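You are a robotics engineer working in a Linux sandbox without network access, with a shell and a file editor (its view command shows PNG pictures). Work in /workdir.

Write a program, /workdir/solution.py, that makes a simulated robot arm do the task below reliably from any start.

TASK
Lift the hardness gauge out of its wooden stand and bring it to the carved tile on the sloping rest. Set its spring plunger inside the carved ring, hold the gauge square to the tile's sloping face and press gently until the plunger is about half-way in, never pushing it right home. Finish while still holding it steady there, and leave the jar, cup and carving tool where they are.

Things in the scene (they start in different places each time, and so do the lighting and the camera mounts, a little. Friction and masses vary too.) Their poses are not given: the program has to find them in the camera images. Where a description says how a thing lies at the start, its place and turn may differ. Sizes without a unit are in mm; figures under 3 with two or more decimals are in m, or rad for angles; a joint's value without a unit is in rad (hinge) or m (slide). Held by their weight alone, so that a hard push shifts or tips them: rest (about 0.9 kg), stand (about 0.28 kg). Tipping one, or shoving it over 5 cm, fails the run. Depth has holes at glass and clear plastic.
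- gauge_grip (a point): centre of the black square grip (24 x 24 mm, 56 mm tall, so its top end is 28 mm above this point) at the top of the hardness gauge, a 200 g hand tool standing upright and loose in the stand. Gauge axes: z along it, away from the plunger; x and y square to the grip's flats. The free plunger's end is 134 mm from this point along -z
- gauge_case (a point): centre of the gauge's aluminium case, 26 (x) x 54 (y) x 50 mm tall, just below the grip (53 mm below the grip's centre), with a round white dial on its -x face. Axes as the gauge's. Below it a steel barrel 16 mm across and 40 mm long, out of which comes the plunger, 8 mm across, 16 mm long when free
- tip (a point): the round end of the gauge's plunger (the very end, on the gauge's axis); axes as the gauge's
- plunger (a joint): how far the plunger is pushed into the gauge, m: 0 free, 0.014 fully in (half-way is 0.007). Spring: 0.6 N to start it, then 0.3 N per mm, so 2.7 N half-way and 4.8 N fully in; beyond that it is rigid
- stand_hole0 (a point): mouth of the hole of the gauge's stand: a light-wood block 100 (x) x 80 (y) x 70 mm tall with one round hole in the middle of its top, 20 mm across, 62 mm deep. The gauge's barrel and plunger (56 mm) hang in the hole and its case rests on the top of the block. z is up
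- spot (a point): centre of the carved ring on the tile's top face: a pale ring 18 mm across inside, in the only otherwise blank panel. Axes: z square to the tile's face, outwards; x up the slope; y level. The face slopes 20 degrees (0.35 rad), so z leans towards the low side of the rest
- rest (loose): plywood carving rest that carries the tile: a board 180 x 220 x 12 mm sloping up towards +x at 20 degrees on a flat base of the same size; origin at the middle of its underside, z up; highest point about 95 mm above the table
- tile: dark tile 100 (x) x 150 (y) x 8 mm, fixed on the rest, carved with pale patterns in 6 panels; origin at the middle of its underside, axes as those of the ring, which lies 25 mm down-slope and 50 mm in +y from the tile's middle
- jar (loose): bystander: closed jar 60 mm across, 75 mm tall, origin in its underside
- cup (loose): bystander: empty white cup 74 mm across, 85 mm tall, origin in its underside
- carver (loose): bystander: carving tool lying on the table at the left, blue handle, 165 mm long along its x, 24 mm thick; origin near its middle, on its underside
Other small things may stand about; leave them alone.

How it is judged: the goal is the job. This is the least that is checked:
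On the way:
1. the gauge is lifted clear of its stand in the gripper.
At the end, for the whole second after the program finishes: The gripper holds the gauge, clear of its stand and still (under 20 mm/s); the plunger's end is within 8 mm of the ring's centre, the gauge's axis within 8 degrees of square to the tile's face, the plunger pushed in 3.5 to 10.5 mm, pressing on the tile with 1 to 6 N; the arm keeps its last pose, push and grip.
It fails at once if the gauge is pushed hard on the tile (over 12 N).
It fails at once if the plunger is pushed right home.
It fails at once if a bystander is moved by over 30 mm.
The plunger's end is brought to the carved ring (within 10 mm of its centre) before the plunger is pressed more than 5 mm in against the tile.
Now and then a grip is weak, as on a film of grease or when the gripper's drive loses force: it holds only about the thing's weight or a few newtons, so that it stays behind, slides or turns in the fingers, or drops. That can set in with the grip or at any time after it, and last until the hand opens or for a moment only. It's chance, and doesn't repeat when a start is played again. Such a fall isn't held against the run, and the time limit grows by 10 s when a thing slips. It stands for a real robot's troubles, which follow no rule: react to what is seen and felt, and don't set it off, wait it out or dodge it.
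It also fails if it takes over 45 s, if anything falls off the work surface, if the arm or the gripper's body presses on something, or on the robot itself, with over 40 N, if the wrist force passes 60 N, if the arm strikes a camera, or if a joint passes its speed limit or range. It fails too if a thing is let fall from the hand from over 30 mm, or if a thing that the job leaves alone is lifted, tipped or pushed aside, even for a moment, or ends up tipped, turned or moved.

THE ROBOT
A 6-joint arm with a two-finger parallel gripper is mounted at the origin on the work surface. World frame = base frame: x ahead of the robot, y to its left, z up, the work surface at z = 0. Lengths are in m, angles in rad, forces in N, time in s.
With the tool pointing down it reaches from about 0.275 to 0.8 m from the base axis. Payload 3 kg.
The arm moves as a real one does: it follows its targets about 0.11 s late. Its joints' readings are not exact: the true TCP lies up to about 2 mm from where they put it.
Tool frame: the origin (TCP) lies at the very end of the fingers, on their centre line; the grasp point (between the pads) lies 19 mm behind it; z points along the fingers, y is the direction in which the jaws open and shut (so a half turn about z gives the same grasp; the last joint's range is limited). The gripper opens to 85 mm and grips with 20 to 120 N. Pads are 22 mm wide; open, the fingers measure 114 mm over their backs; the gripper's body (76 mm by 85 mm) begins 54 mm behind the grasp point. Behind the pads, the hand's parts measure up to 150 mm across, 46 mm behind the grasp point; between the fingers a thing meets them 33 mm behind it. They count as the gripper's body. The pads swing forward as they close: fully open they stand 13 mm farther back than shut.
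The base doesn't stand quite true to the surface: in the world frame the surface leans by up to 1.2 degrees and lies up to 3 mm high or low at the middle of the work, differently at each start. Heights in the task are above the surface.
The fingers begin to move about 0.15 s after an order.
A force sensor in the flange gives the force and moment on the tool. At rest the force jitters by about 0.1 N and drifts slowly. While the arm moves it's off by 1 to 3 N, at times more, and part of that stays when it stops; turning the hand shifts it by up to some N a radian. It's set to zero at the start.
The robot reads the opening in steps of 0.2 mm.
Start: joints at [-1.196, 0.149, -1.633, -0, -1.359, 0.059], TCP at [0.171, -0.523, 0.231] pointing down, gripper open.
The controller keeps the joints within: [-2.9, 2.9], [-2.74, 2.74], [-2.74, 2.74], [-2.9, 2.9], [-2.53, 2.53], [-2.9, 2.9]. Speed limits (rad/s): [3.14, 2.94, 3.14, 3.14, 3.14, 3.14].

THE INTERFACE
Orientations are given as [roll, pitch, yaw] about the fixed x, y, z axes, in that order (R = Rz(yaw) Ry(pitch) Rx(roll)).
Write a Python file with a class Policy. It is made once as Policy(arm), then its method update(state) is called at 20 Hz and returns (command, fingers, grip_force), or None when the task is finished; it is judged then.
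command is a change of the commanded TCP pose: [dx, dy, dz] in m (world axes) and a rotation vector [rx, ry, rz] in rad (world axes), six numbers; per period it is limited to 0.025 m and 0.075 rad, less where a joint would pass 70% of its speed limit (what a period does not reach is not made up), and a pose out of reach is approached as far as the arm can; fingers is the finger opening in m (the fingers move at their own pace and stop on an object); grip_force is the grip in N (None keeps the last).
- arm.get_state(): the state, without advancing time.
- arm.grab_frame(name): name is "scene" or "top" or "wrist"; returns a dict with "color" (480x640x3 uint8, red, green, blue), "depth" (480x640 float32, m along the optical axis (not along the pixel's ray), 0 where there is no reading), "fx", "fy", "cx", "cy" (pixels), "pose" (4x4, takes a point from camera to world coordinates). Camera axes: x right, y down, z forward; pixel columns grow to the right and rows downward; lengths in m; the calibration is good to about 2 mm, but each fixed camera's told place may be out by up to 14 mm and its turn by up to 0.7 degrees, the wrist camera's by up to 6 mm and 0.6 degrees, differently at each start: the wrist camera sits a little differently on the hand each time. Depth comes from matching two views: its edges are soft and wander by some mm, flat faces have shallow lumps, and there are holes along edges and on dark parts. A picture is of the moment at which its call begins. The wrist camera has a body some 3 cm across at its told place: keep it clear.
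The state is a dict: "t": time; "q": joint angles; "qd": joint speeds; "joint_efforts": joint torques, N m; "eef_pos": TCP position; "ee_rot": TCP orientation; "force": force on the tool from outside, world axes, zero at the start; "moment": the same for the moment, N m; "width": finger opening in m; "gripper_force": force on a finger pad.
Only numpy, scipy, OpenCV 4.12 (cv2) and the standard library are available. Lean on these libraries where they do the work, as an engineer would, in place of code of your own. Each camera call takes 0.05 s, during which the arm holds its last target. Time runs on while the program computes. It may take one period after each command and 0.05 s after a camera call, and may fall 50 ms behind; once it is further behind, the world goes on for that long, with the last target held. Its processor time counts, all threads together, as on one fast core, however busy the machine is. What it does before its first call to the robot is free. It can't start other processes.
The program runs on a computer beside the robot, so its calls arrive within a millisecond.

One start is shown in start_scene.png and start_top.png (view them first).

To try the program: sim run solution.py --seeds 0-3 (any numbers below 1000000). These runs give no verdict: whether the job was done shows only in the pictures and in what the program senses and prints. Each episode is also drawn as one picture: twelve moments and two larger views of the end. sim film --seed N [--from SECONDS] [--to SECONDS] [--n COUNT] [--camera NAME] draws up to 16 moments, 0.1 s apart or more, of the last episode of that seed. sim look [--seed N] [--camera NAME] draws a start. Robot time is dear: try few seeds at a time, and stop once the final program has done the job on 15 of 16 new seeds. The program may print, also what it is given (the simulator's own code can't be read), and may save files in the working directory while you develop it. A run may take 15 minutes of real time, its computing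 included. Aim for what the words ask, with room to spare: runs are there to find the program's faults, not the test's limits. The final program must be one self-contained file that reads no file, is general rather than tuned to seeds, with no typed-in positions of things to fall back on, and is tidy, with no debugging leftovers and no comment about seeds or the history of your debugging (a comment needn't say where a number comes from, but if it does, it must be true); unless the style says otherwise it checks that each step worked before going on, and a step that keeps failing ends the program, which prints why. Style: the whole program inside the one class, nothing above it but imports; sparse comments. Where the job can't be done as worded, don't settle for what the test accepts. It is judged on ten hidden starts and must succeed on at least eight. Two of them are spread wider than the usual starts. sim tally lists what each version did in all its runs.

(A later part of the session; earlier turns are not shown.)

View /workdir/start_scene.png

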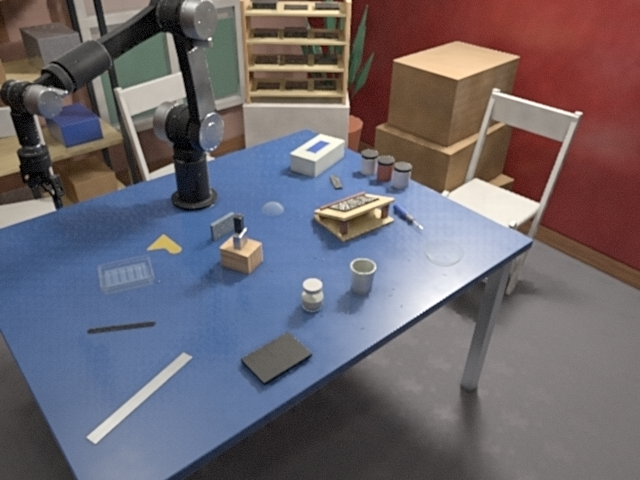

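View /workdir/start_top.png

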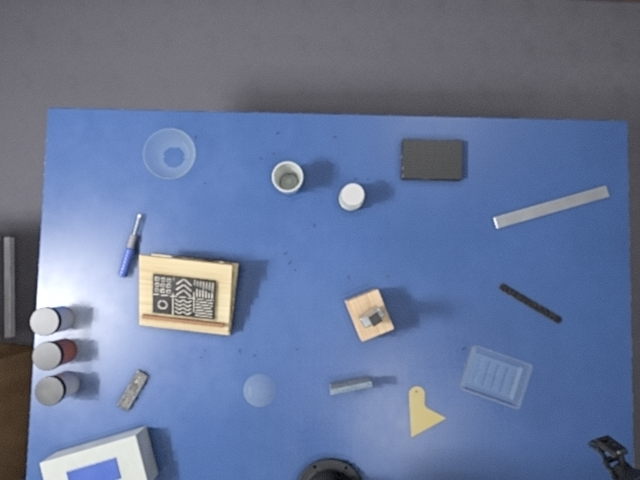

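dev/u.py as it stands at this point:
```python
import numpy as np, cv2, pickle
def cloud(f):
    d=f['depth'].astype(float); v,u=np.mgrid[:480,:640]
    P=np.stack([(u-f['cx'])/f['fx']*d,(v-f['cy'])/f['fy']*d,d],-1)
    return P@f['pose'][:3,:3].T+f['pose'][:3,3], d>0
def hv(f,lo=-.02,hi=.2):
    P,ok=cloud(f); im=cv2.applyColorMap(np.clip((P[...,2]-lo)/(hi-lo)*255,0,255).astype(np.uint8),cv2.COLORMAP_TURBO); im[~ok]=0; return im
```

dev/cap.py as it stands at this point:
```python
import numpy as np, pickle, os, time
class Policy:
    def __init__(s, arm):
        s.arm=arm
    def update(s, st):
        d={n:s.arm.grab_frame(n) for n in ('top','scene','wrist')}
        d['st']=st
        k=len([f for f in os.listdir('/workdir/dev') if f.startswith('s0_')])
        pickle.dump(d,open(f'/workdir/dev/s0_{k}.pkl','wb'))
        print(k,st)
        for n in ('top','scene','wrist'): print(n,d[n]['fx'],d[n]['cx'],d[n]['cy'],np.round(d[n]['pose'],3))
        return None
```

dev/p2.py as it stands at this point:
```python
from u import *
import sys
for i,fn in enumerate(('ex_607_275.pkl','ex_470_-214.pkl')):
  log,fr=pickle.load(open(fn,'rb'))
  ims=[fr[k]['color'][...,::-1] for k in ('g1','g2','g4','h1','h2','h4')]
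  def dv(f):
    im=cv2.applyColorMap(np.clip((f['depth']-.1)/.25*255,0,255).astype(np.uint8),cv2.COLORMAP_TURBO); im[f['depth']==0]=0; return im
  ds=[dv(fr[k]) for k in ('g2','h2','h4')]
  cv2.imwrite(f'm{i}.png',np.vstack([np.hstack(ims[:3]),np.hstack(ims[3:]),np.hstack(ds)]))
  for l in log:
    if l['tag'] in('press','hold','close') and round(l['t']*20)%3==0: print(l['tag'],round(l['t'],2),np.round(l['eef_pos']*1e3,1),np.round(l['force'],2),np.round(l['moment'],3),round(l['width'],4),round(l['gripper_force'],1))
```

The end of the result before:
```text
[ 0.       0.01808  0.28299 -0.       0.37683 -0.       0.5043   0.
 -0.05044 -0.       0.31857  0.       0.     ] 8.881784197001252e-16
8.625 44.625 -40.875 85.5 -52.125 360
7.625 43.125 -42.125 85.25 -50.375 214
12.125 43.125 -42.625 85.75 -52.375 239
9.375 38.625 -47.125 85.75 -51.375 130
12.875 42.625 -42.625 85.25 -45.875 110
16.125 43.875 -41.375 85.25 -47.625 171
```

```bash
cd /workdir; cat > solution.py <<'E'
import cv2
import numpy as np
from scipy import ndimage
from scipy.optimize import least_squares
from scipy.spatial.transform import Rotation


class Policy:
    """Takes the hardness gauge from its stand and presses it half-way in on the carved ring.

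    Poses are 4x4 matrices. The steps are generators that yield one command per period.
    """

    DT = 0.05
    OPEN = 0.085
    GRIP, HARD_GRIP = 80.0, 120.0
    TIP = np.array([0.0, 0.0, -0.134])
    GRIP_HEIGHT = 0.148
    CARRY_HEIGHT = 0.13
    SLOPE = np.radians(20)
    PRESS = 0.007
    PRELOAD, SPRING = 0.6, 300.0

    SHOULDER, SHOULDER_SIDE, UPPER_ARM = 0.28299, 0.01808, 0.37683
    FOREARM, WRIST_SIDE, HAND = 0.5043, -0.05044, 0.31857
    Q_LOW = np.array([-2.75, -1.45, -2.6, -2.7, -2.35, -2.7])
    Q_HIGH = np.array([2.75, 1.45, -0.3, 2.7, -0.3, 2.7])

    def __init__(self, arm):
        self.arm = arm
        self.fingers, self.grip = self.OPEN, self.GRIP
        self.camera_shift = np.zeros(3)
        self.top_shift = np.zeros(3)
        self.held = None
        self.steps = self.run()

    def update(self, state):
        self.state = state
        self.tool = self.pose(Rotation.from_euler("xyz", state["ee_rot"]).as_matrix(), state["eef_pos"])
        try:
            return next(self.steps), self.fingers, self.grip
        except StopIteration:
            return None
        except RuntimeError as reason:
            print(f"Stopped at {state['t']:.1f} s: {reason}")
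            return None

    # The job

    def run(self):
        self.target = self.home = self.tool
        self.calibrate_wrist()
        gauge = self.survey()
        for _ in range(3):
            if (yield from self.pick(gauge)) and (yield from self.carry()) and (yield from self.press()):
                return
            print("The gauge is out of the hand; looking for it.")
            gauge = yield from self.search()
        raise RuntimeError("the gauge keeps leaving the hand")

    def pick(self, gauge):
        upright = gauge[2, 2] > 0.9
        over = gauge[:3, 3] + [0, 0, 0.08 if upright else 0.17]
        facing = self.turn("z", np.arctan2(over[1], over[0])) @ self.turn("x", np.pi)
        yield from self.swing(self.pose(facing, over))
        seen = self.see_standing(gauge) if upright else self.see_lying(gauge)
        if upright:
            self.align_top(seen[:3, 3] - gauge[:3, 3])
        gauge = seen
        for _ in range(4):
            grasp = self.plan_grasp(gauge)
            ready = self.shifted(grasp, -0.05 * grasp[:3, 2])
            if not upright and np.linalg.norm(ready[:3, 3] - self.target[:3, 3]) > 0.06:
                yield from self.swing(self.shifted(ready, [0, 0, 0.1]))
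                self.fingers = 0.05
            yield from self.line(ready, 0.2)
            gauge = self.refine_gauge(self.look()["points"], gauge)
            grasp = self.plan_grasp(gauge)
            if not (yield from self.line(grasp, 0.1, limit=8.0)):
                yield from self.line(ready, 0.1)
                continue
            if not (yield from self.close()):
                yield from self.release()
                continue
            self.held = np.linalg.inv(self.tool) @ gauge
            self.see_held(self.look())
            if (yield from self.lift(upright)):
                return True
            if not self.holding():
                return False
            print("The gauge slipped in the fingers; gripping it again.")
            gauge = self.tool @ self.held
            yield from self.release()
            self.grip = self.HARD_GRIP
        raise RuntimeError("could not get a firm grip on the gauge")

    def close(self):
        self.fingers = 0.0
        for _ in range(30):
            yield from self.wait(self.DT)
            if self.state["gripper_force"] > 0.8 * self.grip:
                break
        yield from self.wait(0.15)
        return 0.021 < self.state["width"] < 0.026

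    def release(self):
        self.held = None
        self.fingers = self.OPEN if self.target[2, 3] > 0.1 else 0.05
        yield from self.wait(0.6)

    def lift(self, upright):
        """Lifts in two stages. A gauge that slips is set down where it was."""
        rested = self.tool @ self.held
        tip = self.apply(rested, self.TIP)
        up = rested[:3, 2] if upright else self.up
        rise = max(self.CARRY_HEIGHT - self.height(tip), 0.06)
        start = self.target
        for distance, speed in ((0.018, 0.06), (rise, 0.16)):
            yield from self.line(self.shifted(start, distance * up), speed, settle=0.15)
            slip = self.see_held(self.look())
            if slip is None:
                return False
            if slip > 0.003 or self.state["gripper_force"] < 0.5 * self.grip:
                self.grip = self.HARD_GRIP
                back = rested @ np.linalg.inv(self.held)
                if (yield from self.line(self.shifted(back, 0.0005 * up), 0.1, limit=7.0)):
                    return False
                if self.height(self.apply(self.tool @ self.held, self.TIP)) < self.height(tip) + 0.012:
                    return False
                yield from self.line(self.shifted(self.target, (start[:3, 3] + rise * up - self.target[:3, 3])), 0.1)
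                return self.holding()
        return True

    def carry(self):
        hover = self.plan_hover(self.held)
        if hover is None:
            raise RuntimeError("the ring is out of reach")
        yield from self.swing(hover, pivot=self.apply(self.held, self.TIP))
        for step in ([0, 0, 0], [-0.03, 0, 0], [0, 0.03, 0], [0, -0.03, 0]):
            if any(step):
                yield from self.line(self.shifted(hover, hover[:3, :3] @ step + [0, 0, 0.02]), 0.12)
            view = self.look()
            if self.see_held(view) is None:
                return False
            if self.see_ring(view):
                return True
        raise RuntimeError("the carved ring cannot be seen")

    def press(self):
        """Closes in on the ring by sight, with the force as a guard and a second measure of depth."""
        free_force, depth = None, self.PRESS
        for _ in range(14):
            gauge, centre, normal = self.tool @ self.held, self.ring[:3, 3], self.ring[:3, 2]
            offset = self.apply(gauge, self.TIP) - centre
            gap = offset @ normal
            aside = np.linalg.norm(offset - gap * normal)
            tilt = np.arccos(min(gauge[:3, 2] @ normal, 1.0))
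            aimed = aside < (0.002 if gap > 0 else 0.004) and tilt < np.radians(2 if gap > 0 else 5)
            if gap > 0.002:
                free_force = None
            if gap < 0.002 and (not aimed or free_force is None):
                yield from self.line(self.shifted(self.target, (0.006 - gap) * normal), 0.04)
            elif gap > 0.012 or not aimed:
                square = Rotation.align_vectors(normal, gauge[:3, 2])[0].as_matrix() @ gauge[:3, :3]
                stop = 0.006 if aside < 0.03 else 0.045
                goal = self.pose(square, centre + stop * normal - square @ self.TIP) @ np.linalg.inv(self.held)
                yield from self.line(goal @ np.linalg.inv(self.tool) @ self.target, 0.08, limit=3.0, along=normal)
            elif abs(gap + depth) > 0.001:
                if free_force is None:
                    free_force = yield from self.feel(normal)
                spare = free_force + 4.2 - self.state["force"] @ normal
                yield from self.line(self.shifted(self.target, -(gap + depth) * normal), 0.015, spare, normal)
            else:
                force = (yield from self.feel(normal)) - free_force
                felt = (force - self.PRELOAD) / self.SPRING
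                if abs(felt - self.PRESS) < 0.0025 and self.holding():
                    print(f"Pressing {-gap * 1e3:.1f} mm in with {force:.1f} N, {aside * 1e3:.1f} mm from the "
                          f"ring's centre and {np.degrees(tilt):.1f} degrees from square.")
                    return True
                depth = np.clip(depth + 0.3 * (self.PRESS - felt), 0.005, 0.009)
                yield from self.line(self.shifted(self.target, (0.004 - gap) * normal), 0.04)
            view = self.look()
            slip = self.see_held(view)
            if slip is None:
                return False
            if slip > 0.003:
                self.grip = self.HARD_GRIP
            self.see_tile(view)
        raise RuntimeError("the plunger could not be set half-way in on the ring")

    def search(self):
        self.held = None
        self.grip = self.HARD_GRIP
        self.fingers = self.OPEN
        yield from self.line(self.shifted(self.target, [0, 0, max(0.28 - self.target[2, 3], 0.02)]), 0.2, settle=0)
        yield from self.swing(self.home)
        view = self.look("top")
        gauge = self.find_standing(view)
        return self.find_lying(view) if gauge is None else gauge

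    def holding(self):
        return self.state["width"] > 0.018

    # Planning

    def plan_grasp(self, gauge):
        """Jaws across the grip: from the end if the gauge stands, slanting from above if it lies."""
        along = -gauge[:3, 2]
        if gauge[2, 2] > 0.9:
            options = [(side * gauge[:3, 0], 0.0, 0.0) for side in (1, -1)]
        else:
            sides = [s * gauge[:3, i] for s in (1, -1) for i in (0, 1)]
            side = max(sides, key=lambda v: v[2])
            options = [(side, a, 0.019 * np.sin(a) + 0.011 * np.cos(a) - 0.008) for a in np.radians([60, 45, 75, 90])]
        grasps = []
        for side, slant, raised in options:
            z = along * np.cos(slant) - side * np.sin(slant)
            x = along * np.sin(slant) + side * np.cos(slant)
            place = gauge[:3, 3] - 0.004 * along + raised * side + 0.019 * z
            grasp = self.pose(np.column_stack([x, np.cross(z, x), z]), place)
            q = self.joints(grasp)
            if q is None or self.joints(self.shifted(grasp, [0, 0, 0.12])) is None:
                continue
            if slant == 0:
                grasps.append((abs(q[5]), grasp))
            elif self.is_clear(grasp, self.nearby) and self.plan_hover(np.linalg.inv(grasp) @ gauge) is not None:
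                return grasp
        if not grasps:
            raise RuntimeError("there is no clear, reachable grip on the gauge")
        return min(grasps, key=lambda g: g[0])[1]

    def plan_hover(self, held):
        """A pose above the ring with the ring in view. With the jaws closing along the slope,
        the gauge's weight does not twist it between the pads."""
        best, normal = (np.inf, None), self.ring[:3, 2]
        for roll in np.radians(np.arange(0, 360, 30)):
            square = self.ring[:3, :3] @ self.turn("z", roll)
            touch = self.pose(square, self.ring[:3, 3] - square @ self.TIP) @ np.linalg.inv(held)
            hover = self.shifted(touch, normal * max(self.CARRY_HEIGHT - self.height(self.ring[:3, 3]), 0.06))
            ahead = np.cross(normal, hover[:3, 1])
            for _ in range(8):
                x, y, z = self.apply(np.linalg.inv(hover @ self.mount), self.ring[:3, 3])
                if y / z > -0.3:
                    break
                hover = self.shifted(hover, 0.02 * ahead)
            q = self.joints(hover)
            if q is None or self.joints(touch) is None:
                continue
            cost = np.abs(q - self.state["q"]).max() + 4 * abs(touch[:3, 1] @ self.ring[:3, 1])
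            if cost < best[0] and self.is_clear(touch, self.scenery):
                best = cost, hover
        return best[1]

    def is_clear(self, tool, points):
        x, y, z = self.apply(np.linalg.inv(tool), points).T
        fingers = (abs(x) < 0.012) & (abs(y) < 0.042) & (z < 0)
        links = (abs(x) < 0.022) & (abs(y) < 0.07) & (z < -0.04)
        body = (abs(x) < 0.05) & (abs(y) < 0.055) & (z < -0.07) & (z > -0.4)
        lens = np.linalg.norm(np.column_stack([x, y, z]) - self.mount[:3, 3], axis=1) < 0.045
        return np.count_nonzero(((fingers | links) & (z > -0.1)) | body | lens) < 6

    # Motion

    def wait(self, seconds):
        for _ in range(round(seconds / self.DT)):
            yield np.zeros(6)

    def feel(self, direction):
        readings = []
        for _ in range(6):
            yield np.zeros(6)
            readings.append(self.state["force"] @ direction)
        return np.mean(readings)

    def step_to(self, goal):
        command = self.difference(goal, self.target)
        self.target = goal
        return command

    def ramp(self, seconds):
        count = int(np.ceil(max(seconds * np.pi / 2, 0.25) / self.DT))
        return 0.5 - 0.5 * np.cos(np.linspace(0, np.pi, count + 1)[1:])

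    def line(self, goal, speed, limit=None, along=None, settle=0.25):
        """Moves straight. Returns False, having backed off a little, if it meets more than `limit` N."""
        start, before = self.target, self.state["force"]
        move = self.difference(goal, start)
        trail = [start] * 4
        for s in self.ramp(max(np.linalg.norm(move[:3]) / speed, np.linalg.norm(move[3:]) / 0.7)):
            trail.append(self.pose(Rotation.from_rotvec(s * move[3:]).as_matrix() @ start[:3, :3],
                                   start[:3, 3] + s * move[:3]))
            yield self.step_to(trail[-1])
            change = self.state["force"] - before
            if limit is not None and (np.linalg.norm(change) if along is None else change @ along) > limit:
                yield self.step_to(trail[-5])
                yield from self.wait(0.3)
                return False
        yield from self.wait(settle)
        return True

    def swing(self, goal, pivot=(0.0, 0.0, 0.0)):
        """A long move: the hand turns as the joints would turn it and `pivot` arcs round the base."""
        q0, q1 = np.array(self.state["q"]), self.joints(goal)
        if q1 is None:
            raise RuntimeError("a pose that the job needs is out of reach")
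        ends = [self.apply(pose, pivot) for pose in (self.target, goal)]
        a, b = (np.array([np.hypot(x, y), np.arctan2(y, x), z]) for x, y, z in ends)

        def at(s):
            radius, angle, z = a + s * (b - a)
            rotation = self.orientation(q0 + s * (q1 - q0))
            return self.pose(rotation, [radius * np.cos(angle), radius * np.sin(angle), z] - rotation @ pivot)

        rates = 10 * np.array([self.difference(at(s + 0.1), at(s)) for s in np.arange(10) / 10])
        seconds = max(np.linalg.norm(rates[:, :3], axis=1).max() / 0.45,
                      np.linalg.norm(rates[:, 3:], axis=1).max() / 1.3, np.abs(q1 - q0).max() / 1.5, 0.4)
        for s in self.ramp(seconds):
            yield self.step_to(at(s))
            if self.held is not None and not self.holding():
                return
        for _ in range(3):
            yield from self.wait(0.3)
            error = self.difference(goal, self.tool)
            if np.linalg.norm(error[:3]) < 0.006 and np.linalg.norm(error[3:]) < 0.03:
                return
            yield from self.wait(0.2)
            self.target = self.tool
            yield from self.line(goal, 0.15, settle=0)
        raise RuntimeError("the arm does not reach its target")

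    def orientation(self, q):
        return self.turn("ZYZ", [q[0], q[1] - q[2], q[3]]) @ self.turn("YZ", [-q[4], q[5] + np.pi])

    def joints(self, tool):
        """Elbow-up inverse kinematics; None if out of reach or close to a limit or singularity."""
        wrist = tool[:3, 3] - self.HAND * tool[:3, 2] - [0, 0, self.SHOULDER]
        side = np.zeros(3)
        for _ in range(12):
            x, y, z = wrist - side
            radius = np.sqrt(max(x * x + y * y - self.SHOULDER_SIDE ** 2, 0))
            cosine = (radius ** 2 + z ** 2 - self.UPPER_ARM ** 2 - self.FOREARM ** 2) / (2 * self.UPPER_ARM * self.FOREARM)
            bend = np.arccos(np.clip(cosine, -1, 1))
            base = np.arctan2(y, x) - np.arctan2(self.SHOULDER_SIDE, radius)
            lean = np.arctan2(radius, z) - np.arctan2(self.FOREARM * np.sin(bend),
                                                      self.UPPER_ARM + self.FOREARM * np.cos(bend))
            forearm = self.turn("ZY", [base, lean + bend])
            roll, pitch, spin = Rotation.from_matrix(forearm.T @ tool[:3, :3] * [-1, -1, 1]).as_euler("ZYZ")
            previous, side = side, self.WRIST_SIDE * forearm @ [-np.sin(roll), np.cos(roll), 0]
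            if np.linalg.norm(side - previous) < 1e-4:
                q = np.array([base, lean, -bend, roll, -pitch, spin])
                return q if np.all((q > self.Q_LOW) & (q < self.Q_HIGH)) else None
        return None

    # Sight

    def look(self, camera="wrist"):
        view = self.arm.grab_frame(camera)
        view["pose"] = self.shifted(view["pose"], self.tool[:3, :3] @ self.camera_shift
                                    if camera == "wrist" else self.top_shift)
        rows, cols = np.ogrid[:480, :640]
        depth = view["depth"]
        local = np.dstack([(cols - view["cx"]) / view["fx"] * depth, (rows - view["cy"]) / view["fy"] * depth, depth])
        if camera == "top":
            view["cloud"] = self.apply(view["pose"], local)
        view["points"] = self.apply(view["pose"], local[::2, ::2][depth[::2, ::2] > 0])
        return view

    def calibrate_wrist(self):
        """Corrects the wrist camera's place by where it sees the open pads."""
        view = self.look()
        self.mount = np.linalg.inv(self.tool) @ view["pose"]
        x, y, z = self.apply(np.linalg.inv(self.tool), view["points"]).T
        pads = (z > -0.042) & (z < -0.024) & (abs(x) < 0.025) & (abs(y) < 0.065)
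        if min(np.count_nonzero(pads & (y > 0)), np.count_nonzero(pads & (y < 0))) < 30:
            raise RuntimeError("the wrist camera does not see the fingers")
        edge, face = self.mode(x[pads & (y < 0)]), self.mode(y[pads & (y > 0)])
        heel = (abs(y - face - 0.004) < 0.002) & (abs(x - edge + 0.009) < 0.006) & (abs(z + 0.05) < 0.011)
        self.camera_shift = np.array([0.011 - edge, self.state["width"] / 2 - face,
                                      -0.0505 - self.mode(z[heel]) if np.count_nonzero(heel) > 10 else 0.0])

    def survey(self):
        view = self.first_view = self.look("top")
        points = view["points"][self.in_work_area(view["points"])]
        self.table, self.up = self.fit_plane(points[abs(points[:, 2]) < 0.04][::5], (0.012, 0.006, 0.005))
        gauge = self.find_standing(view)
        if gauge is None:
            raise RuntimeError("the gauge is not seen in its stand")
        self.ring = self.find_rest(view)
        self.scenery = points[np.linalg.norm(points - gauge[:3, 3], axis=1) > 0.07][::2]
        return gauge

    def align_top(self, shift):
        """Moves what the top camera saw to agree with the wrist camera."""
        self.top_shift = self.top_shift + shift
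        self.table = self.table + shift
        self.scenery = self.scenery + shift
        self.ring = self.shifted(self.ring, shift)

    def in_work_area(self, points):
        radius = np.hypot(points[..., 0], points[..., 1])
        return ((points[..., 0] > 0.1) & (radius > 0.2) & (radius < 0.9) & (abs(points[..., 2] - 0.08) < 0.13)
                & (np.linalg.norm(points[..., :2] - self.home[:2, 3], axis=-1) > 0.12))

    def height(self, points):
        return (points - self.table) @ self.up

    def find_standing(self, view):
        """The gauge is the tall thing with the stand's top all round it."""
        cloud = view["cloud"]
        height = self.height(cloud)
        labels, count = ndimage.label(self.in_work_area(cloud) & (height > 0.11))
        points = view["points"]
        level = abs(self.height(points) - 0.07) < 0.012
        best = 0.45, None
        for label in np.flatnonzero(np.bincount(labels.ravel())[1:] > 30) + 1:
            blob = labels == label
            top = np.median(cloud[blob][height[blob] >= np.percentile(height[blob], 75)], axis=0)
            around = abs(np.linalg.norm(points[:, :2] - top[:2], axis=1) - 0.034) < 0.006
            if around.any() and self.height(top) > 0.125 and level[around].mean() > best[0]:
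                best = level[around].mean(), self.pose(np.eye(3), top + (self.GRIP_HEIGHT - self.height(top)) * self.up)
        return best[1]

    def find_rest(self, view):
        """A first guess at the ring's pose, from the largest face that slopes as the rest does."""
        cloud = view["cloud"]
        valid = (view["depth"] > 0).astype(np.float32)
        smooth = cv2.GaussianBlur(cloud.astype(np.float32) * valid[..., None], (0, 0), 3)
        smooth /= cv2.GaussianBlur(valid, (0, 0), 3)[..., None] + 1e-6
        normals = np.cross(*np.gradient(smooth, axis=(0, 1)))
        normals /= np.linalg.norm(normals, axis=2, keepdims=True) + 1e-12
        height = self.height(cloud)
        raised = self.in_work_area(cloud) & (height > 0.018) & (height < 0.11)
        sloping = raised & (abs(np.arccos(np.clip(abs(normals @ self.up), 0, 1)) - self.SLOPE) < 0.17)
        face = self.largest(ndimage.binary_opening(sloping, iterations=2))
        if np.count_nonzero(face) < 500:
            raise RuntimeError("the sloping rest is not seen")
        centre, normal = self.fit_plane(cloud[face], (0.008, 0.006))
        board = self.largest(ndimage.binary_opening(raised & (abs((cloud - centre) @ normal) < 0.016), iterations=3))
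        centre, normal = self.fit_plane(cloud[ndimage.binary_erosion(board, iterations=3)], (0.012,))
        low = normal - (normal @ self.up) * self.up
        frame = self.slope_frame(centre, np.cos(self.SLOPE) * self.up + np.sin(self.SLOPE) * low / np.linalg.norm(low))
        middle = np.percentile(self.apply(np.linalg.inv(frame), cloud[board]), [3, 97], axis=0).mean(axis=0)
        return self.pose(frame[:3, :3], self.apply(frame, [middle[0] - 0.025, middle[1] + 0.05, 0.004]))

    def find_lying(self, view):
        """The fallen gauge is what stands proud of the first picture."""
        before, now = self.first_view["depth"], view["depth"]
        risen = np.where(before > 0, before - now > 0.009, self.height(view["cloud"]) > 0.012)
        new = risen & (now > 0) & self.in_work_area(view["cloud"])
        blob = self.largest(ndimage.binary_opening(ndimage.binary_closing(new), iterations=2))
        if np.count_nonzero(blob) < 150:
            raise RuntimeError("the fallen gauge is not found within reach")
        return self.fit_lying(view["cloud"][blob & new])

    def fit_lying(self, points):
        centre = points.mean(axis=0)
        axis = np.linalg.eigh(np.cov(points.T))[1][:, 2]
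        guesses = []
        for heading in np.arctan2(axis[1], axis[0]) + np.radians([0, 15, -15, 180, 165, 195]):
            for pitch in np.radians([50, 70, 90, 110]):
                for roll in (0, np.pi / 2):
                    rotation = self.turn("ZYZ", [heading, pitch, roll])
                    guesses += [self.pose(rotation, centre + ahead * rotation[:, 2] - [0, 0, below])
                                for ahead in (0.025, 0.035, 0.045) for below in (0.01, 0.02)]
        order = np.argsort(self.misfits(points, guesses, 0.008))[:4]
        fits = [self.refine_gauge(points, guesses[i], (0.015,), check=False) for i in order]
        return fits[np.argmin(self.misfits(points, fits, 0.004))]

    def see_lying(self, guess):
        points = self.look()["points"]
        points = points[np.linalg.norm(points - guess[:3, 3], axis=1) < 0.2]
        off_table = self.height(points) > 0.008
        near = self.gauge_distance(self.apply(np.linalg.inv(guess), points)) < 0.025
        guesses = [self.shifted(guess, np.array([x, y, z]) * 0.006)
                   for x in range(-3, 4) for y in range(-3, 4) for z in (-1, 0, 1)]
        own = points[near & off_table]
        gauge = self.refine_gauge(own, guesses[np.argmin(self.misfits(own, guesses, 0.004))], (0.008, 0.004))
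        apart = self.gauge_distance(self.apply(np.linalg.inv(gauge), points)) > 0.012
        self.nearby = points[apart & (self.height(points) < 0.11)][::2]
        return gauge

    def see_standing(self, guess):
        points = self.look()["points"]
        offset = points - guess[:3, 3]
        points = points[(np.hypot(offset[:, 0], offset[:, 1]) < 0.07) & (offset[:, 2] > -0.05) & (offset[:, 2] < 0.05)]
        points = points[self.apply(np.linalg.inv(self.tool), points)[:, 2] > 0.005]
        if len(points) < 200:
            raise RuntimeError("the wrist camera does not see the gauge")
        end = np.median(points[points[:, 2] > np.percentile(points[:, 2], 95) - 0.004], axis=0)
        guesses = [self.pose(self.turn("z", yaw), end - [0, 0, 0.028]) for yaw in np.radians(np.arange(0, 180, 6))]
        return self.refine_gauge(points, guesses[np.argmin(self.misfits(points, guesses, 0.004))], (0.006, 0.003))

    def see_held(self, view):
        """Measures the gauge's pose in the hand. Returns how far the tip has slipped, None if it is gone."""
        if not self.holding():
            return None
        points = self.apply(np.linalg.inv(self.tool), view["points"])
        x, y, z = points.T
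        free = (z > 0.003) | ((z > -0.05) & ((abs(y) < 0.009) | (abs(x) > 0.022)))
        points = points[free & (abs(y) < 0.03) & (np.linalg.norm(points, axis=1) < 0.125)]
        held = self.held
        if np.mean(abs(self.gauge_distance(self.apply(np.linalg.inv(held), points))) < 0.002) < 0.5:
            guesses = [self.pose(self.turn("y", angle), [dx, 0, dz]) @ held for angle in np.radians(np.arange(-60, 61, 5))
                       for dx in (-0.006, 0, 0.006) for dz in (0, 0.008, 0.016, 0.024, 0.032)]
            held = self.refine_gauge(points, guesses[np.argmin(self.misfits(points, guesses, 0.004))], (0.006,), False)
        guesses = [self.shifted(held, -slide * held[:3, 2]) for slide in np.arange(-0.03, 0.043, 0.002)]
        held = self.refine_gauge(points, guesses[np.argmin(self.misfits(points, guesses, 0.003))])
        slip = np.linalg.norm(self.apply(held, self.TIP) - self.apply(self.held, self.TIP))
        self.held = held
        return slip

    def see_ring(self, view):
        """Looks for the ring in the picture as flattened onto the tile's face."""
        if not self.see_tile(view, 0.025):
            return False
        pixel, half = 0.0005, 130
        frame = np.linalg.inv(view["pose"]) @ self.ring
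        lens = np.array([[view["fx"], 0, view["cx"]], [0, view["fy"], view["cy"]], [0, 0, 1]])
        grid = np.array([[pixel, 0, -half * pixel], [0, pixel, -half * pixel], [0, 0, 1]])
        flat = cv2.warpPerspective(cv2.cvtColor(view["color"], cv2.COLOR_RGB2GRAY), lens @ frame[:3, [0, 1, 3]] @ grid,
                                   (2 * half + 1, 2 * half + 1), flags=cv2.INTER_LINEAR | cv2.WARP_INVERSE_MAP)
        radius = np.hypot(*np.mgrid[-36:37, -36:37]) * pixel
        pattern = np.exp(-0.5 * ((radius - 0.0102) / 0.0011) ** 2).astype(np.float32)
        _, score, _, corner = cv2.minMaxLoc(cv2.matchTemplate(flat.astype(np.float32), pattern, cv2.TM_CCOEFF_NORMED))
        if score < 0.65:
            return False
        self.ring = self.pose(self.ring[:3, :3], self.apply(self.ring, [*((np.array(corner) + 36 - half) * pixel), 0]))
        return self.see_tile(view, 0.012, view["pose"][:3, 3] - self.ring[:3, 3])

    def see_tile(self, view, reach=0.006, ray=None):
        """Fits the tile's face and moves the ring onto it, along `ray` if given."""
        x, y, z = self.apply(np.linalg.inv(self.ring), view["points"]).T
        on_tile = (x > -0.019) & (x < 0.069) & (y > -0.115) & (y < 0.019) & (abs(z) < reach)
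        if np.count_nonzero(on_tile) < 300:
            return False
        on_tile &= abs(z - self.mode(z[on_tile], 0.001)) < 0.004
        centre, normal = self.fit_plane(view["points"][on_tile], (0.0025, 0.002))
        if abs(np.arccos(normal @ self.up) - self.SLOPE) > 0.09:
            return False
        ray = normal if ray is None else ray
        self.ring = self.slope_frame(self.ring[:3, 3] + ray * ((centre - self.ring[:3, 3]) @ normal) / (ray @ normal), normal)
        return True

    def gauge_distance(self, points):
        """Signed distance from points in the gauge's frame to its grip, case and barrel."""
        x, y, z = abs(points[..., 0]), abs(points[..., 1]), points[..., 2]
        grip = np.maximum(np.maximum(x, y) - 0.012, abs(z + 0.012) - 0.04)
        case = np.maximum(np.maximum(x - 0.013, y - 0.027), abs(z + 0.053) - 0.025)
        barrel = np.maximum(np.hypot(x, y) - 0.008, abs(z + 0.088) - 0.03)
        return np.minimum(np.minimum(grip, case), barrel)

    def misfits(self, points, guesses, cap):
        points, guesses = points[::len(points) // 300 + 1], np.array(guesses)
        local = (points - guesses[:, None, :3, 3]) @ guesses[:, :3, :3]
        return np.minimum(abs(self.gauge_distance(local)), cap).sum(axis=1)

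    def refine_gauge(self, points, gauge, gates=(0.004,), check=True):
        for gate in gates:
            local = self.apply(np.linalg.inv(gauge), points)
            x, y, z = local.T
            dial = (abs(x) > 0.008) & (np.hypot(y, z + 0.053) < 0.02)
            stand = (abs(z + 0.08) < 0.008) | (z < -0.108)
            local = local[(abs(self.gauge_distance(local)) < gate) & ~dial & ~stand]
            if check and len(local) < 100:
                raise RuntimeError("what is seen does not match the gauge")
            local = local[::len(local) // 900 + 1]

            def change(v):
                return self.pose(Rotation.from_rotvec(v[3:] * 0.02).as_matrix(), v[:3] * 0.001)

            def residuals(v):
                return np.r_[1000 * self.gauge_distance(self.apply(change(v), local)), 0.2 * v]

            fit = least_squares(residuals, np.zeros(6), loss="cauchy", f_scale=gate * 200, ftol=1e-3, max_nfev=20)
            gauge = gauge @ np.linalg.inv(change(fit.x))
        return gauge

    # Geometry

    def slope_frame(self, origin, normal):
        level = np.cross(normal, self.up)
        level /= np.linalg.norm(level)
        return self.pose(np.column_stack([np.cross(level, normal), level, normal]), origin)

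    @staticmethod
    def fit_plane(points, tolerances):
        inliers = points
        for tolerance in (*tolerances, np.inf):
            centre = inliers.mean(axis=0)
            normal = np.linalg.eigh(np.cov(inliers.T))[1][:, 0]
            inliers = points[abs((points - centre) @ normal) < tolerance]
        return centre, normal * np.sign(normal[2])

    @staticmethod
    def mode(values, width=0.0005):
        counts, edges = np.histogram(values, np.arange(values.min() - 2 * width, values.max() + 3 * width, width / 2))
        return edges[np.argmax(ndimage.gaussian_filter1d(counts.astype(float), 2))] + width / 4

    @staticmethod
    def largest(mask):
        labels, count = ndimage.label(mask)
        return labels == np.argmax(np.bincount(labels.ravel())[1:]) + 1 if count else mask

    @staticmethod
    def pose(rotation, position):
        matrix = np.eye(4)
        matrix[:3, :3], matrix[:3, 3] = rotation, position
        return matrix

    @classmethod
    def shifted(cls, pose, offset):
        return cls.pose(pose[:3, :3], pose[:3, 3] + offset)

    @staticmethod
    def apply(pose, points):
        return np.asarray(points) @ pose[:3, :3].T + pose[:3, 3]

    @staticmethod
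    def turn(axes, angles):
        return Rotation.from_euler(axes, angles).as_matrix()

    @staticmethod
    def difference(goal, start):
        return np.r_[goal[:3, 3] - start[:3, 3], Rotation.from_matrix(goal[:3, :3] @ start[:3, :3].T).as_rotvec()]
E
cat > dev/off.py <<'E'
import sys,time; sys.path.insert(0,'/workdir')
from u import *
from solution import Policy, Rotation
np.set_printoptions(precision=2,suppress=True,linewidth=170)
class A:
    def grab_frame(s,n): return dict(s.f[n])
def setst(p,st):
    p.state=st; p.tool=p.pose(Rotation.from_euler('xyz',st['ee_rot']).as_matrix(),st['eef_pos'])
def desc(T): return f"{T[:3,3]*1e3} z{np.degrees(T[:3,2])} x{T[:3,0]}"
if __name__=='__main__':
  ims=[]
  for k in range(6):
    d=pickle.load(open(f's0_{k}.pkl','rb')); a=A();a.f=d;p=Policy(a);setst(p,d['st']);p.home=p.tool
    t=time.time();p.calibrate_wrist();g=p.survey();print(k,p.camera_shift*1e3,g[:3,3]*1e3,desc(p.ring),time.time()-t, p.joints(p.tool)-d['st']['q'])
    f=d['top'];im=f['color'][...,::-1].copy()
    for q in(g[:3,3]+[0,0,.028],p.ring[:3,3],p.apply(p.ring,[.07,0,0])):
        c=p.apply(np.linalg.inv(f['pose']),q);cv2.circle(im,(round(c[0]/c[2]*f['fx']+f['cx']),round(c[1]/c[2]*f['fy']+f['cy'])),2,(0,0,255),-1)
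    ims.append(im)
  cv2.imwrite('m.png',np.vstack([np.hstack(ims[:3]),np.hstack(ims[3:])]))
  for fn in ('ex_607_275.pkl','ex_470_-214.pkl'):
    log,fr=pickle.load(open(fn,'rb'));a=A();p=Policy(a)
    def use(k): a.f={'wrist':fr[k],'top':fr['top']};setst(p,fr[k]['st'])
    use('w0');p.home=p.tool;p.calibrate_wrist();g=p.survey();print('up',np.degrees(p.up))
    use('g1');t=time.time();s=p.see_standing(g);p.align_top(s[:3,3]-g[:3,3]);print(desc(s),time.time()-t)
    use('g2');s=p.refine_gauge(p.look()['points'],s);print(desc(s))
    use('g4');p.held=np.linalg.inv(p.tool)@s
    for k in('g4','h1','h2','h3','h4'):
        use(k);t=time.time();v=p.look();sl=p.see_held(v);print(k,round(sl*1e3,1),desc(p.held),'tip',p.apply(p.held,p.TIP)*1e3,time.time()-t)
        if k=='h1': t=time.time();h=p.plan_hover(p.held);print(p.joints(h),time.time()-t)
        if k=='h2': print(desc(p.ring));print(p.see_ring(v),desc(p.ring))
        if k in('h3','h4'): print(p.see_tile(v),desc(p.ring),'tip in ring',p.apply(np.linalg.inv(p.ring)@p.tool@p.held,p.TIP)*1e3)
E
cd dev; python3 off.py
```

View /workdir/dev/m.png

```text
0 [ 2.3  -1.95  1.73] [607.41 277.85 159.88] [ 518.6  -249.15   68.59] z[-16.99   8.65  54.03] x[ 0.83 -0.45  0.33] 0.09377193450927734 [-0.  0.  0. -0. -0. -0.]
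1 [ 3.36 -0.41 -0.15] [593.71 127.39 158.98] [447.9  -66.84  70.18] z[-18.1    7.59  53.83] x[ 0.84 -0.41  0.34] 0.08424854278564453 [-0.  0.  0. -0. -0. -0.]
2 [-1.16 -0.29  1.68] [ 557.27 -344.72  149.4 ] [436.39 133.35  62.68] z[-20.44  -1.36  53.51] x[0.93 0.07 0.36] 0.0900273323059082 [-0.  0.  0. -0. -0. -0.]
3 [1.59 4.25 0.69] [ 467.88 -214.59  144.06] [463.76 153.07  63.1 ] z[-16.54  -9.06  54.1 ] x[0.85 0.41 0.33] 0.08977842330932617 [-0.  0.  0. -0. -0. -0.]
4 [-1.79  0.07 -4.43] [642.27 154.83 138.76] [ 555.72 -103.09   56.06] z[-17.02   8.11  54.11] x[ 0.86 -0.38  0.33] 0.08856010437011719 [-0.  0.  0. -0. -0. -0.]
5 [-4.99 -1.15 -2.88] [645.85 -79.24 136.71] [464.73 175.69  57.58] z[-18.92   3.86  53.94] x[ 0.91 -0.24  0.34] 0.09302377700805664 [-0.  0.  0. -0. -0. -0.]
up [ 0.23 -0.76 57.29]
[599.42 275.45 152.86] z[ 0.78 -1.39 57.27] x[ 0.91  0.41 -0.  ] 0.012342453002929688
[599.64 275.08 152.86] z[ 0.62 -0.84 57.29] x[ 0.92  0.4  -0.  ]
g4 1.2 [ -1.23  -0.   -13.66] z[ -0.18   0.89 -57.29] x[ 1.    0.02 -0.  ] tip [ -0.81  -2.08 120.32] 0.010300159454345703
h1 0.3 [ -1.21   0.47 -13.65] z[ -0.15   0.97 -57.29] x[ 1.    0.02 -0.  ] tip [ -0.86  -1.8  120.34] 0.008905887603759766
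[-0.36 -0.26 -2.06 -0.05 -0.99 -1.43] 0.008755683898925781
h2 0.2 [ -1.25   0.21 -13.69] z[ -0.18   0.78 -57.29] x[ 1.    0.02 -0.  ] tip [ -0.83  -1.61 120.29] 0.008854150772094727
[ 510.61 -251.55   61.57] z[-16.99   8.65  54.03] x[ 0.83 -0.45  0.33]
True [ 510.25 -253.62   61.21] z[-16.99   8.35  54.08] x[ 0.83 -0.44  0.33]
h3 0.2 [ -1.24   0.47 -13.74] z[ -0.2    0.97 -57.29] x[ 1.    0.02 -0.  ] tip [ -0.76  -1.81 120.24] 0.009019851684570312
True [ 510.26 -253.62   61.2 ] z[-17.02   8.55  54.04] x[ 0.83 -0.45  0.33] tip in ring [ 7.45  9.   22.43]
h4 0.3 [ -1.24   0.2  -13.74] z[ -0.1    0.79 -57.29] x[ 1.    0.02 -0.  ] tip [ -1.01  -1.65 120.25] 0.008768558502197266
True [ 510.26 -253.62   61.2 ] z[-16.96   8.46  54.07] x[ 0.83 -0.45  0.33] tip in ring [ 6.    8.86 -4.57]
up [ 1.16 -0.53 57.28]
[ 479.29 -236.58  148.94] z[ 1.18 -0.48 57.28] x[ 0.99 -0.17 -0.02] 0.012349367141723633
[ 479.44 -236.65  149.08] z[ 1.17 -0.25 57.28] x[ 0.98 -0.18 -0.02]
g4 0.5 [ -1.8    0.12 -12.95] z[  1.15  -0.1  -57.28] x[ 1.   -0.    0.02] tip [ -4.48   0.35 121.02] 0.009529352188110352
h1 0.0 [ -1.81  -0.18 -12.97] z[  1.13  -0.22 -57.28] x[1.   0.01 0.02] tip [ -4.46   0.35 121.  ] 0.008768796920776367
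[ 0.24 -0.45 -2.16  0.12 -1.12 -1.83] 0.010080099105834961
h2 0.4 [ -1.8    0.47 -12.95] z[  1.1    0.2  -57.28] x[1.   0.   0.02] tip [ -4.36  -0.   121.03] 0.008790969848632812
[475.17 131.08  67.98] z[-16.54  -9.06  54.1 ] x[0.85 0.41 0.33]
True [472.9  133.42  63.51] z[-16.71  -8.73  54.1 ] x[0.86 0.39 0.33]
h3 0.6 [ -1.82   1.23 -12.99] z[  1.01   0.28 -57.29] x[1.   0.01 0.02] tip [ -4.2    0.57 120.98] 0.009513378143310547
True [472.87 133.4   63.63] z[-16.72  -8.71  54.1 ] x[0.86 0.39 0.33] tip in ring [-0.7  24.39 15.58]
h4 0.4 [ -1.81   0.63 -13.02] z[  1.14   0.14 -57.28] x[1.   0.01 0.02] tip [ -4.48   0.29 120.95] 0.009696006774902344
True [472.86 133.4   63.63] z[-16.74  -8.71  54.1 ] x[0.86 0.39 0.33] tip in ring [-1.44 25.22 -5.55]
```

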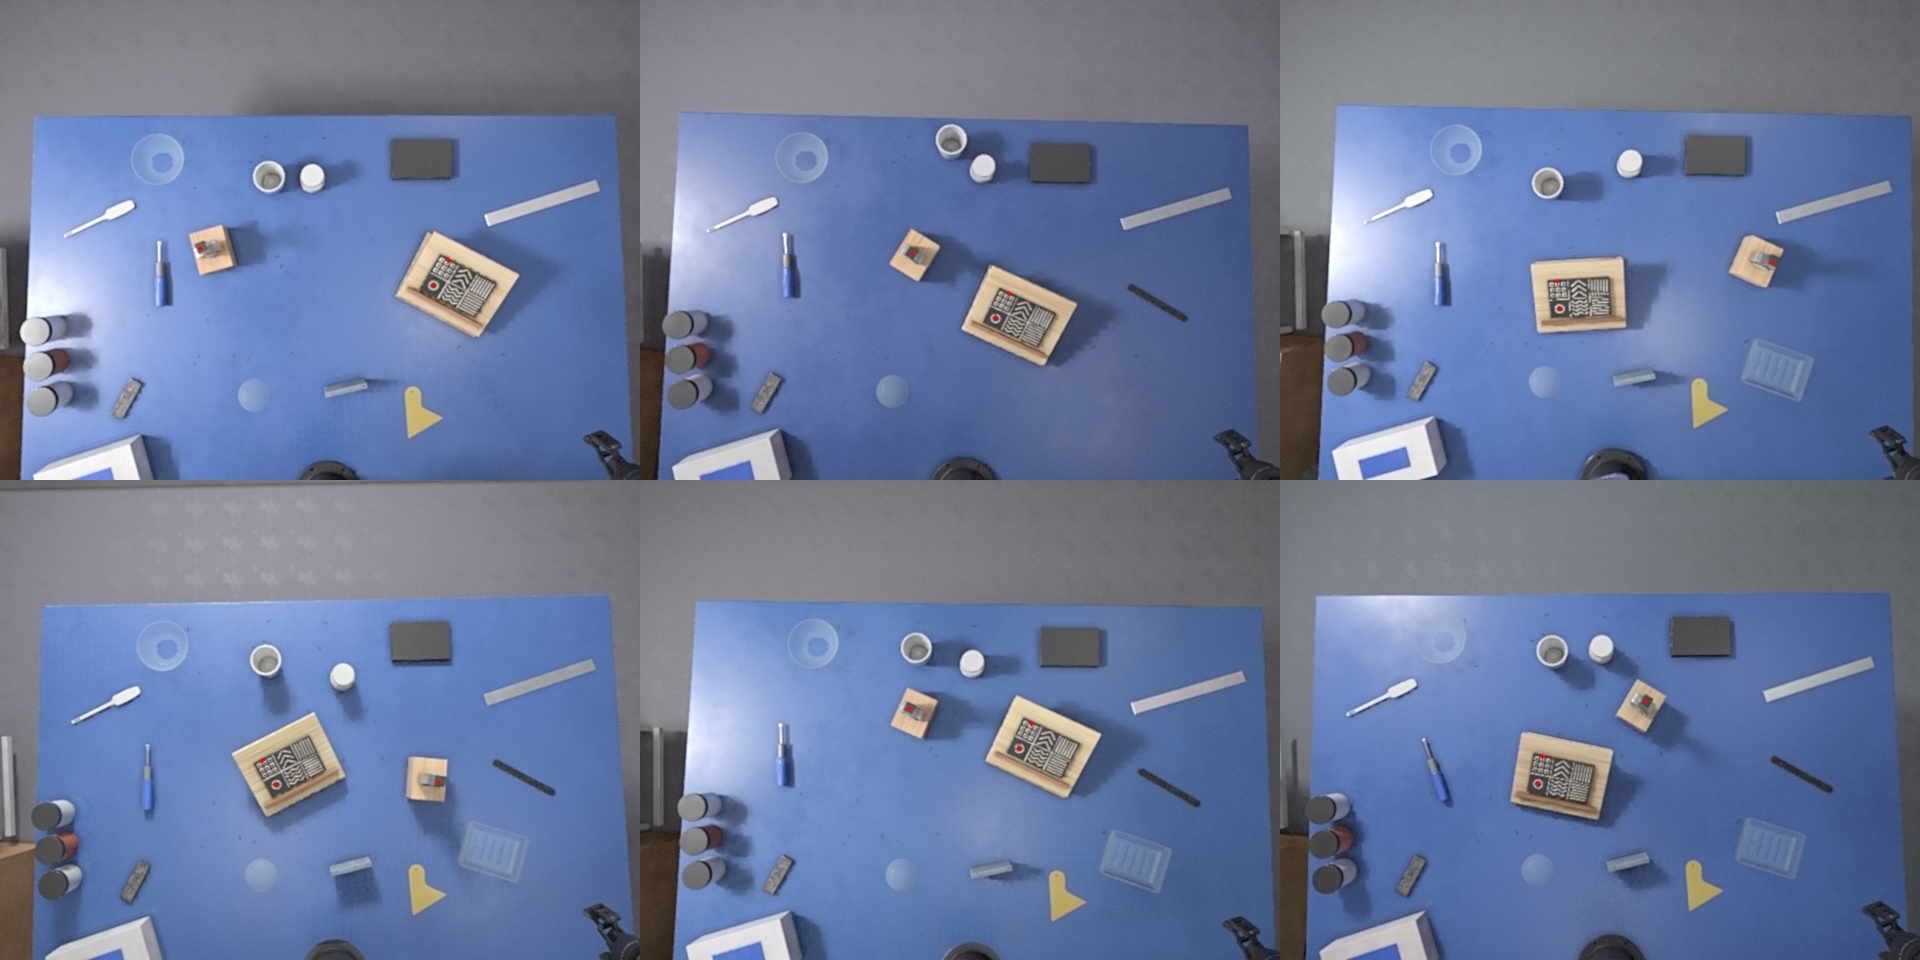

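```bash
cd /workdir; cat > dev/wrap.py <<'E'

Base = Policy
import pickle, time
np.set_printoptions(precision=1,suppress=True,linewidth=170)
class Policy(Base):
    def update(s, st):
        if not hasattr(s,'log'): s.log=[]; s.views=[]
        s.log.append(st)
        r=Base.update(s,st)
        if r is None:
            s.look()
            name='%d_%d'%(s.first[0]*1e3,s.first[1]*1e3); print('id',name,'t',st['t'])
            pickle.dump((s.log,s.views),open(f'/workdir/dev/r_{name}.pkl','wb'))
        return r
    def survey(s):
        g=Base.survey(s); s.first=g[:3,3]; return g
    def look(s,camera='wrist'):
        v=Base.look(s,camera)
        s.views.append(dict({k:v[k] for k in('color','depth','fx','fy','cx','cy','pose')},cam=camera,st=s.state,tool=s.tool,held=s.held,ring=getattr(s,'ring',None)))
        return v
    def see_held(s,v):
        r=Base.see_held(s,v)
        print('%.2f held'%s.state['t'],None if r is None else round(r*1e3,1),s.apply(s.held,s.TIP)*1e3,'vs ring',s.apply(np.linalg.inv(s.ring)@s.tool@s.held,s.TIP)*1e3,'gf %.0f w %.1f'%(s.state['gripper_force'],s.state['width']*1e3),s.state['force'])
        return r
    def line(s,*a,**k):
        r=yield from Base.line(s,*a,**k)
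        if not r: print('%.2f guard'%s.state['t'])
        return r
E
cat solution.py dev/wrap.py > dev/t.py; sim run dev/t.py --seeds 2-4
```

```text
seed 2: ran (16.67 s, 0.07 s of it while the program computed)
  peaks (forces smoothed over 0.04 s; joint_speed as a share of its limit): {'wrist_N': 13.88, 'joint_speed': 0.36}
  printed:
    7.47 held 1.1 [ -0.    0.5 119.6] vs ring [ 28.4 235.9 -63. ] gf 80 w 23.2 [-0.4 -0.8 13.7]
    8.17 held 0.1 [ -0.1   0.5 119.6] vs ring [ 32.8 235.7 -47.8] gf 78 w 23.2 [-0.5 -0.3 -2.8]
    9.37 held 0.4 [ -0.1   0.9 119.6] vs ring [ 67.5 237.9  46. ] gf 79 w 23.2 [-0.1  0.7 -3. ]
    11.57 held 0.1 [ -0.    0.8 119.6] vs ring [ 1.   0.2 68.1] gf 79 w 23.2 [-1.3 -1.2 -2.6]
    13.07 held 0.4 [ -0.3   0.4 119.6] vs ring [-0.2 -0.5  5. ] gf 78 w 23.2 [-1.  -1.1 -2.2]
    14.97 held 0.3 [ -0.1   0.7 119.5] vs ring [-0.8 -0.  -7. ] gf 79 w 23.2 [-1.5 -0.8  0.3]
    Pressing 6.9 mm in with 2.3 N, 0.8 mm from the ring's centre and 0.2 degrees from square.
    id 591_127 t 15.3167
seed 3: ran (14.71 s, 0.06 s of it while the program computed)
  peaks (forces smoothed over 0.04 s; joint_speed as a share of its limit): {'wrist_N': 11.27, 'joint_speed': 0.21}
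  printed:
    4.71 held 1.0 [  0.1   0.4 119.4] vs ring [  64.5 -486.4  -75.8] gf 80 w 23.2 [-0.9  1.8 10.4]
    5.41 held 0.1 [  0.1   0.3 119.3] vs ring [  69.1 -485.6  -61. ] gf 78 w 23.2 [-1.1 -0.5 -3.1]
    6.61 held 0.2 [  0.1   0.6 119.4] vs ring [ 103.7 -487.5   32.7] gf 78 w 23.2 [-0.9  0.6 -2.6]
    9.56 held 0.7 [  0.3  -0.2 119.4] vs ring [ 0.6  0.6 67.2] gf 78 w 23.2 [-1.3 -2.3 -3. ]
    11.06 held 0.2 [  0.2  -0.  119.3] vs ring [-1.  -0.6  5.8] gf 78 w 23.2 [-2.  -1.5 -2.3]
    13.01 held 0.2 [  0.2   0.2 119.3] vs ring [-0.7 -0.6 -7. ] gf 79 w 23.2 [-3.3 -1.6 -0.3]
    Pressing 7.0 mm in with 2.7 N, 0.9 mm from the ring's centre and 0.1 degrees from square.
    id 559_-345 t 13.3583
seed 4: ran (27.07 s, 0.07 s of it while the program computed)
  peaks (forces smoothed over 0.04 s; joint_speed as a share of its limit): {'wrist_N': 10.51, 'joint_speed': 0.33}
  printed:
    7.52 held 0.5 [ -0.2   0.2 119.6] vs ring [-47.1 268.6 -35.3] gf 80 w 23.2 [ 2.8 -0.3 10.9]
    8.22 held 0.4 [  0.    0.5 119.7] vs ring [-42.7 267.5 -20.9] gf 78 w 23.2 [ 2.6  0.4 -1.9]
    9.42 held 0.2 [  0.2   0.5 119.6] vs ring [ -7.1 267.5  73. ] gf 78 w 23.2 [ 2.  -0.6 -2.1]
    11.82 held 0.4 [ -0.1   0.2 119.6] vs ring [ 1.1  0.5 67.8] gf 78 w 23.2 [ 1.1  2.6 -2.9]
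    13.37 held 0.2 [  0.1  -0.  119.7] vs ring [-0.2 -0.8  5.1] gf 78 w 23.2 [ 0.1  3.2 -1.6]
    15.27 held 0.5 [  0.2   0.5 119.6] vs ring [-1.1 -0.1 -7. ] gf 78 w 23.2 [-0.7  1.4 -0.1]
    16.32 held 0.5 [  0.2   0.  119.6] vs ring [-2.  -3.6  2.3] gf 79 w 23.2 [-0.9  1.6 -3.6]
    16.87 held 0.5 [ -0.2  -0.3 119.7] vs ring [2.1 2.7 7.8] gf 79 w 23.2 [-0.3  1.7 -3.1]
    17.42 held 1.0 [ -0.1   0.7 119.6] vs ring [0.2 2.3 8.1] gf 79 w 23.2 [ 0.5  1.7 -2.8]
    17.97 held 1.1 [  0.   -0.4 119.6] vs ring [-1.3 -0.2  3.2] gf 79 w 23.2 [-0.1  2.5 -2.1]
    19.77 held 0.8 [  0.1   0.3 119.7] vs ring [-0.8 -1.9 -7.5] gf 79 w 23.2 [-0.6  3.7  0.7]
    20.87 held 0.4 [  0.1  -0.  119.6] vs ring [-2.2 -5.2  2.3] gf 79 w 23.2 [ 0.   2.1 -2.6]
    21.42 held 0.1 [  0.2   0.1 119.6] vs ring [2.3 2.9 8.6] gf 78 w 23.2 [-0.3  2.4 -3.1]
    21.97 held 0.3 [ -0.    0.3 119.6] vs ring [1.8 3.2 8.5] gf 78 w 23.2 [ 0.   2.6 -1.9]
    22.52 held 0.5 [  0.   -0.2 119.6] vs ring [-2.7 -1.8  2.8] gf 78 w 23.2 [ 0.2  2.6 -2.6]
    23.07 held 0.4 [ -0.   -0.6 119.7] vs ring [ 0.5 -2.6  4.9] gf 78 w 23.2 [ 0.3  2.3 -2.3]
    23.62 held 0.8 [  0.2   0.2 119.6] vs ring [-0.7 -0.1  6.3] gf 78 w 23.2 [-0.2  2.  -3. ]
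    25.67 held 0.4 [ -0.1   0.5 119.6] vs ring [-1.2  4.  -6.3] gf 79 w 23.2 [0.2 2.6 0.1]
    Stopped at 25.7 s: the plunger could not be set half-way in on the ring
    id 640_154 t 25.6667
seed 2 drawn, picture: /workdir/pics/film_11_2.png
seed 3 drawn, picture: /workdir/pics/film_11_3.png
seed 4 drawn, picture: /workdir/pics/film_11_4.png
3 run
```

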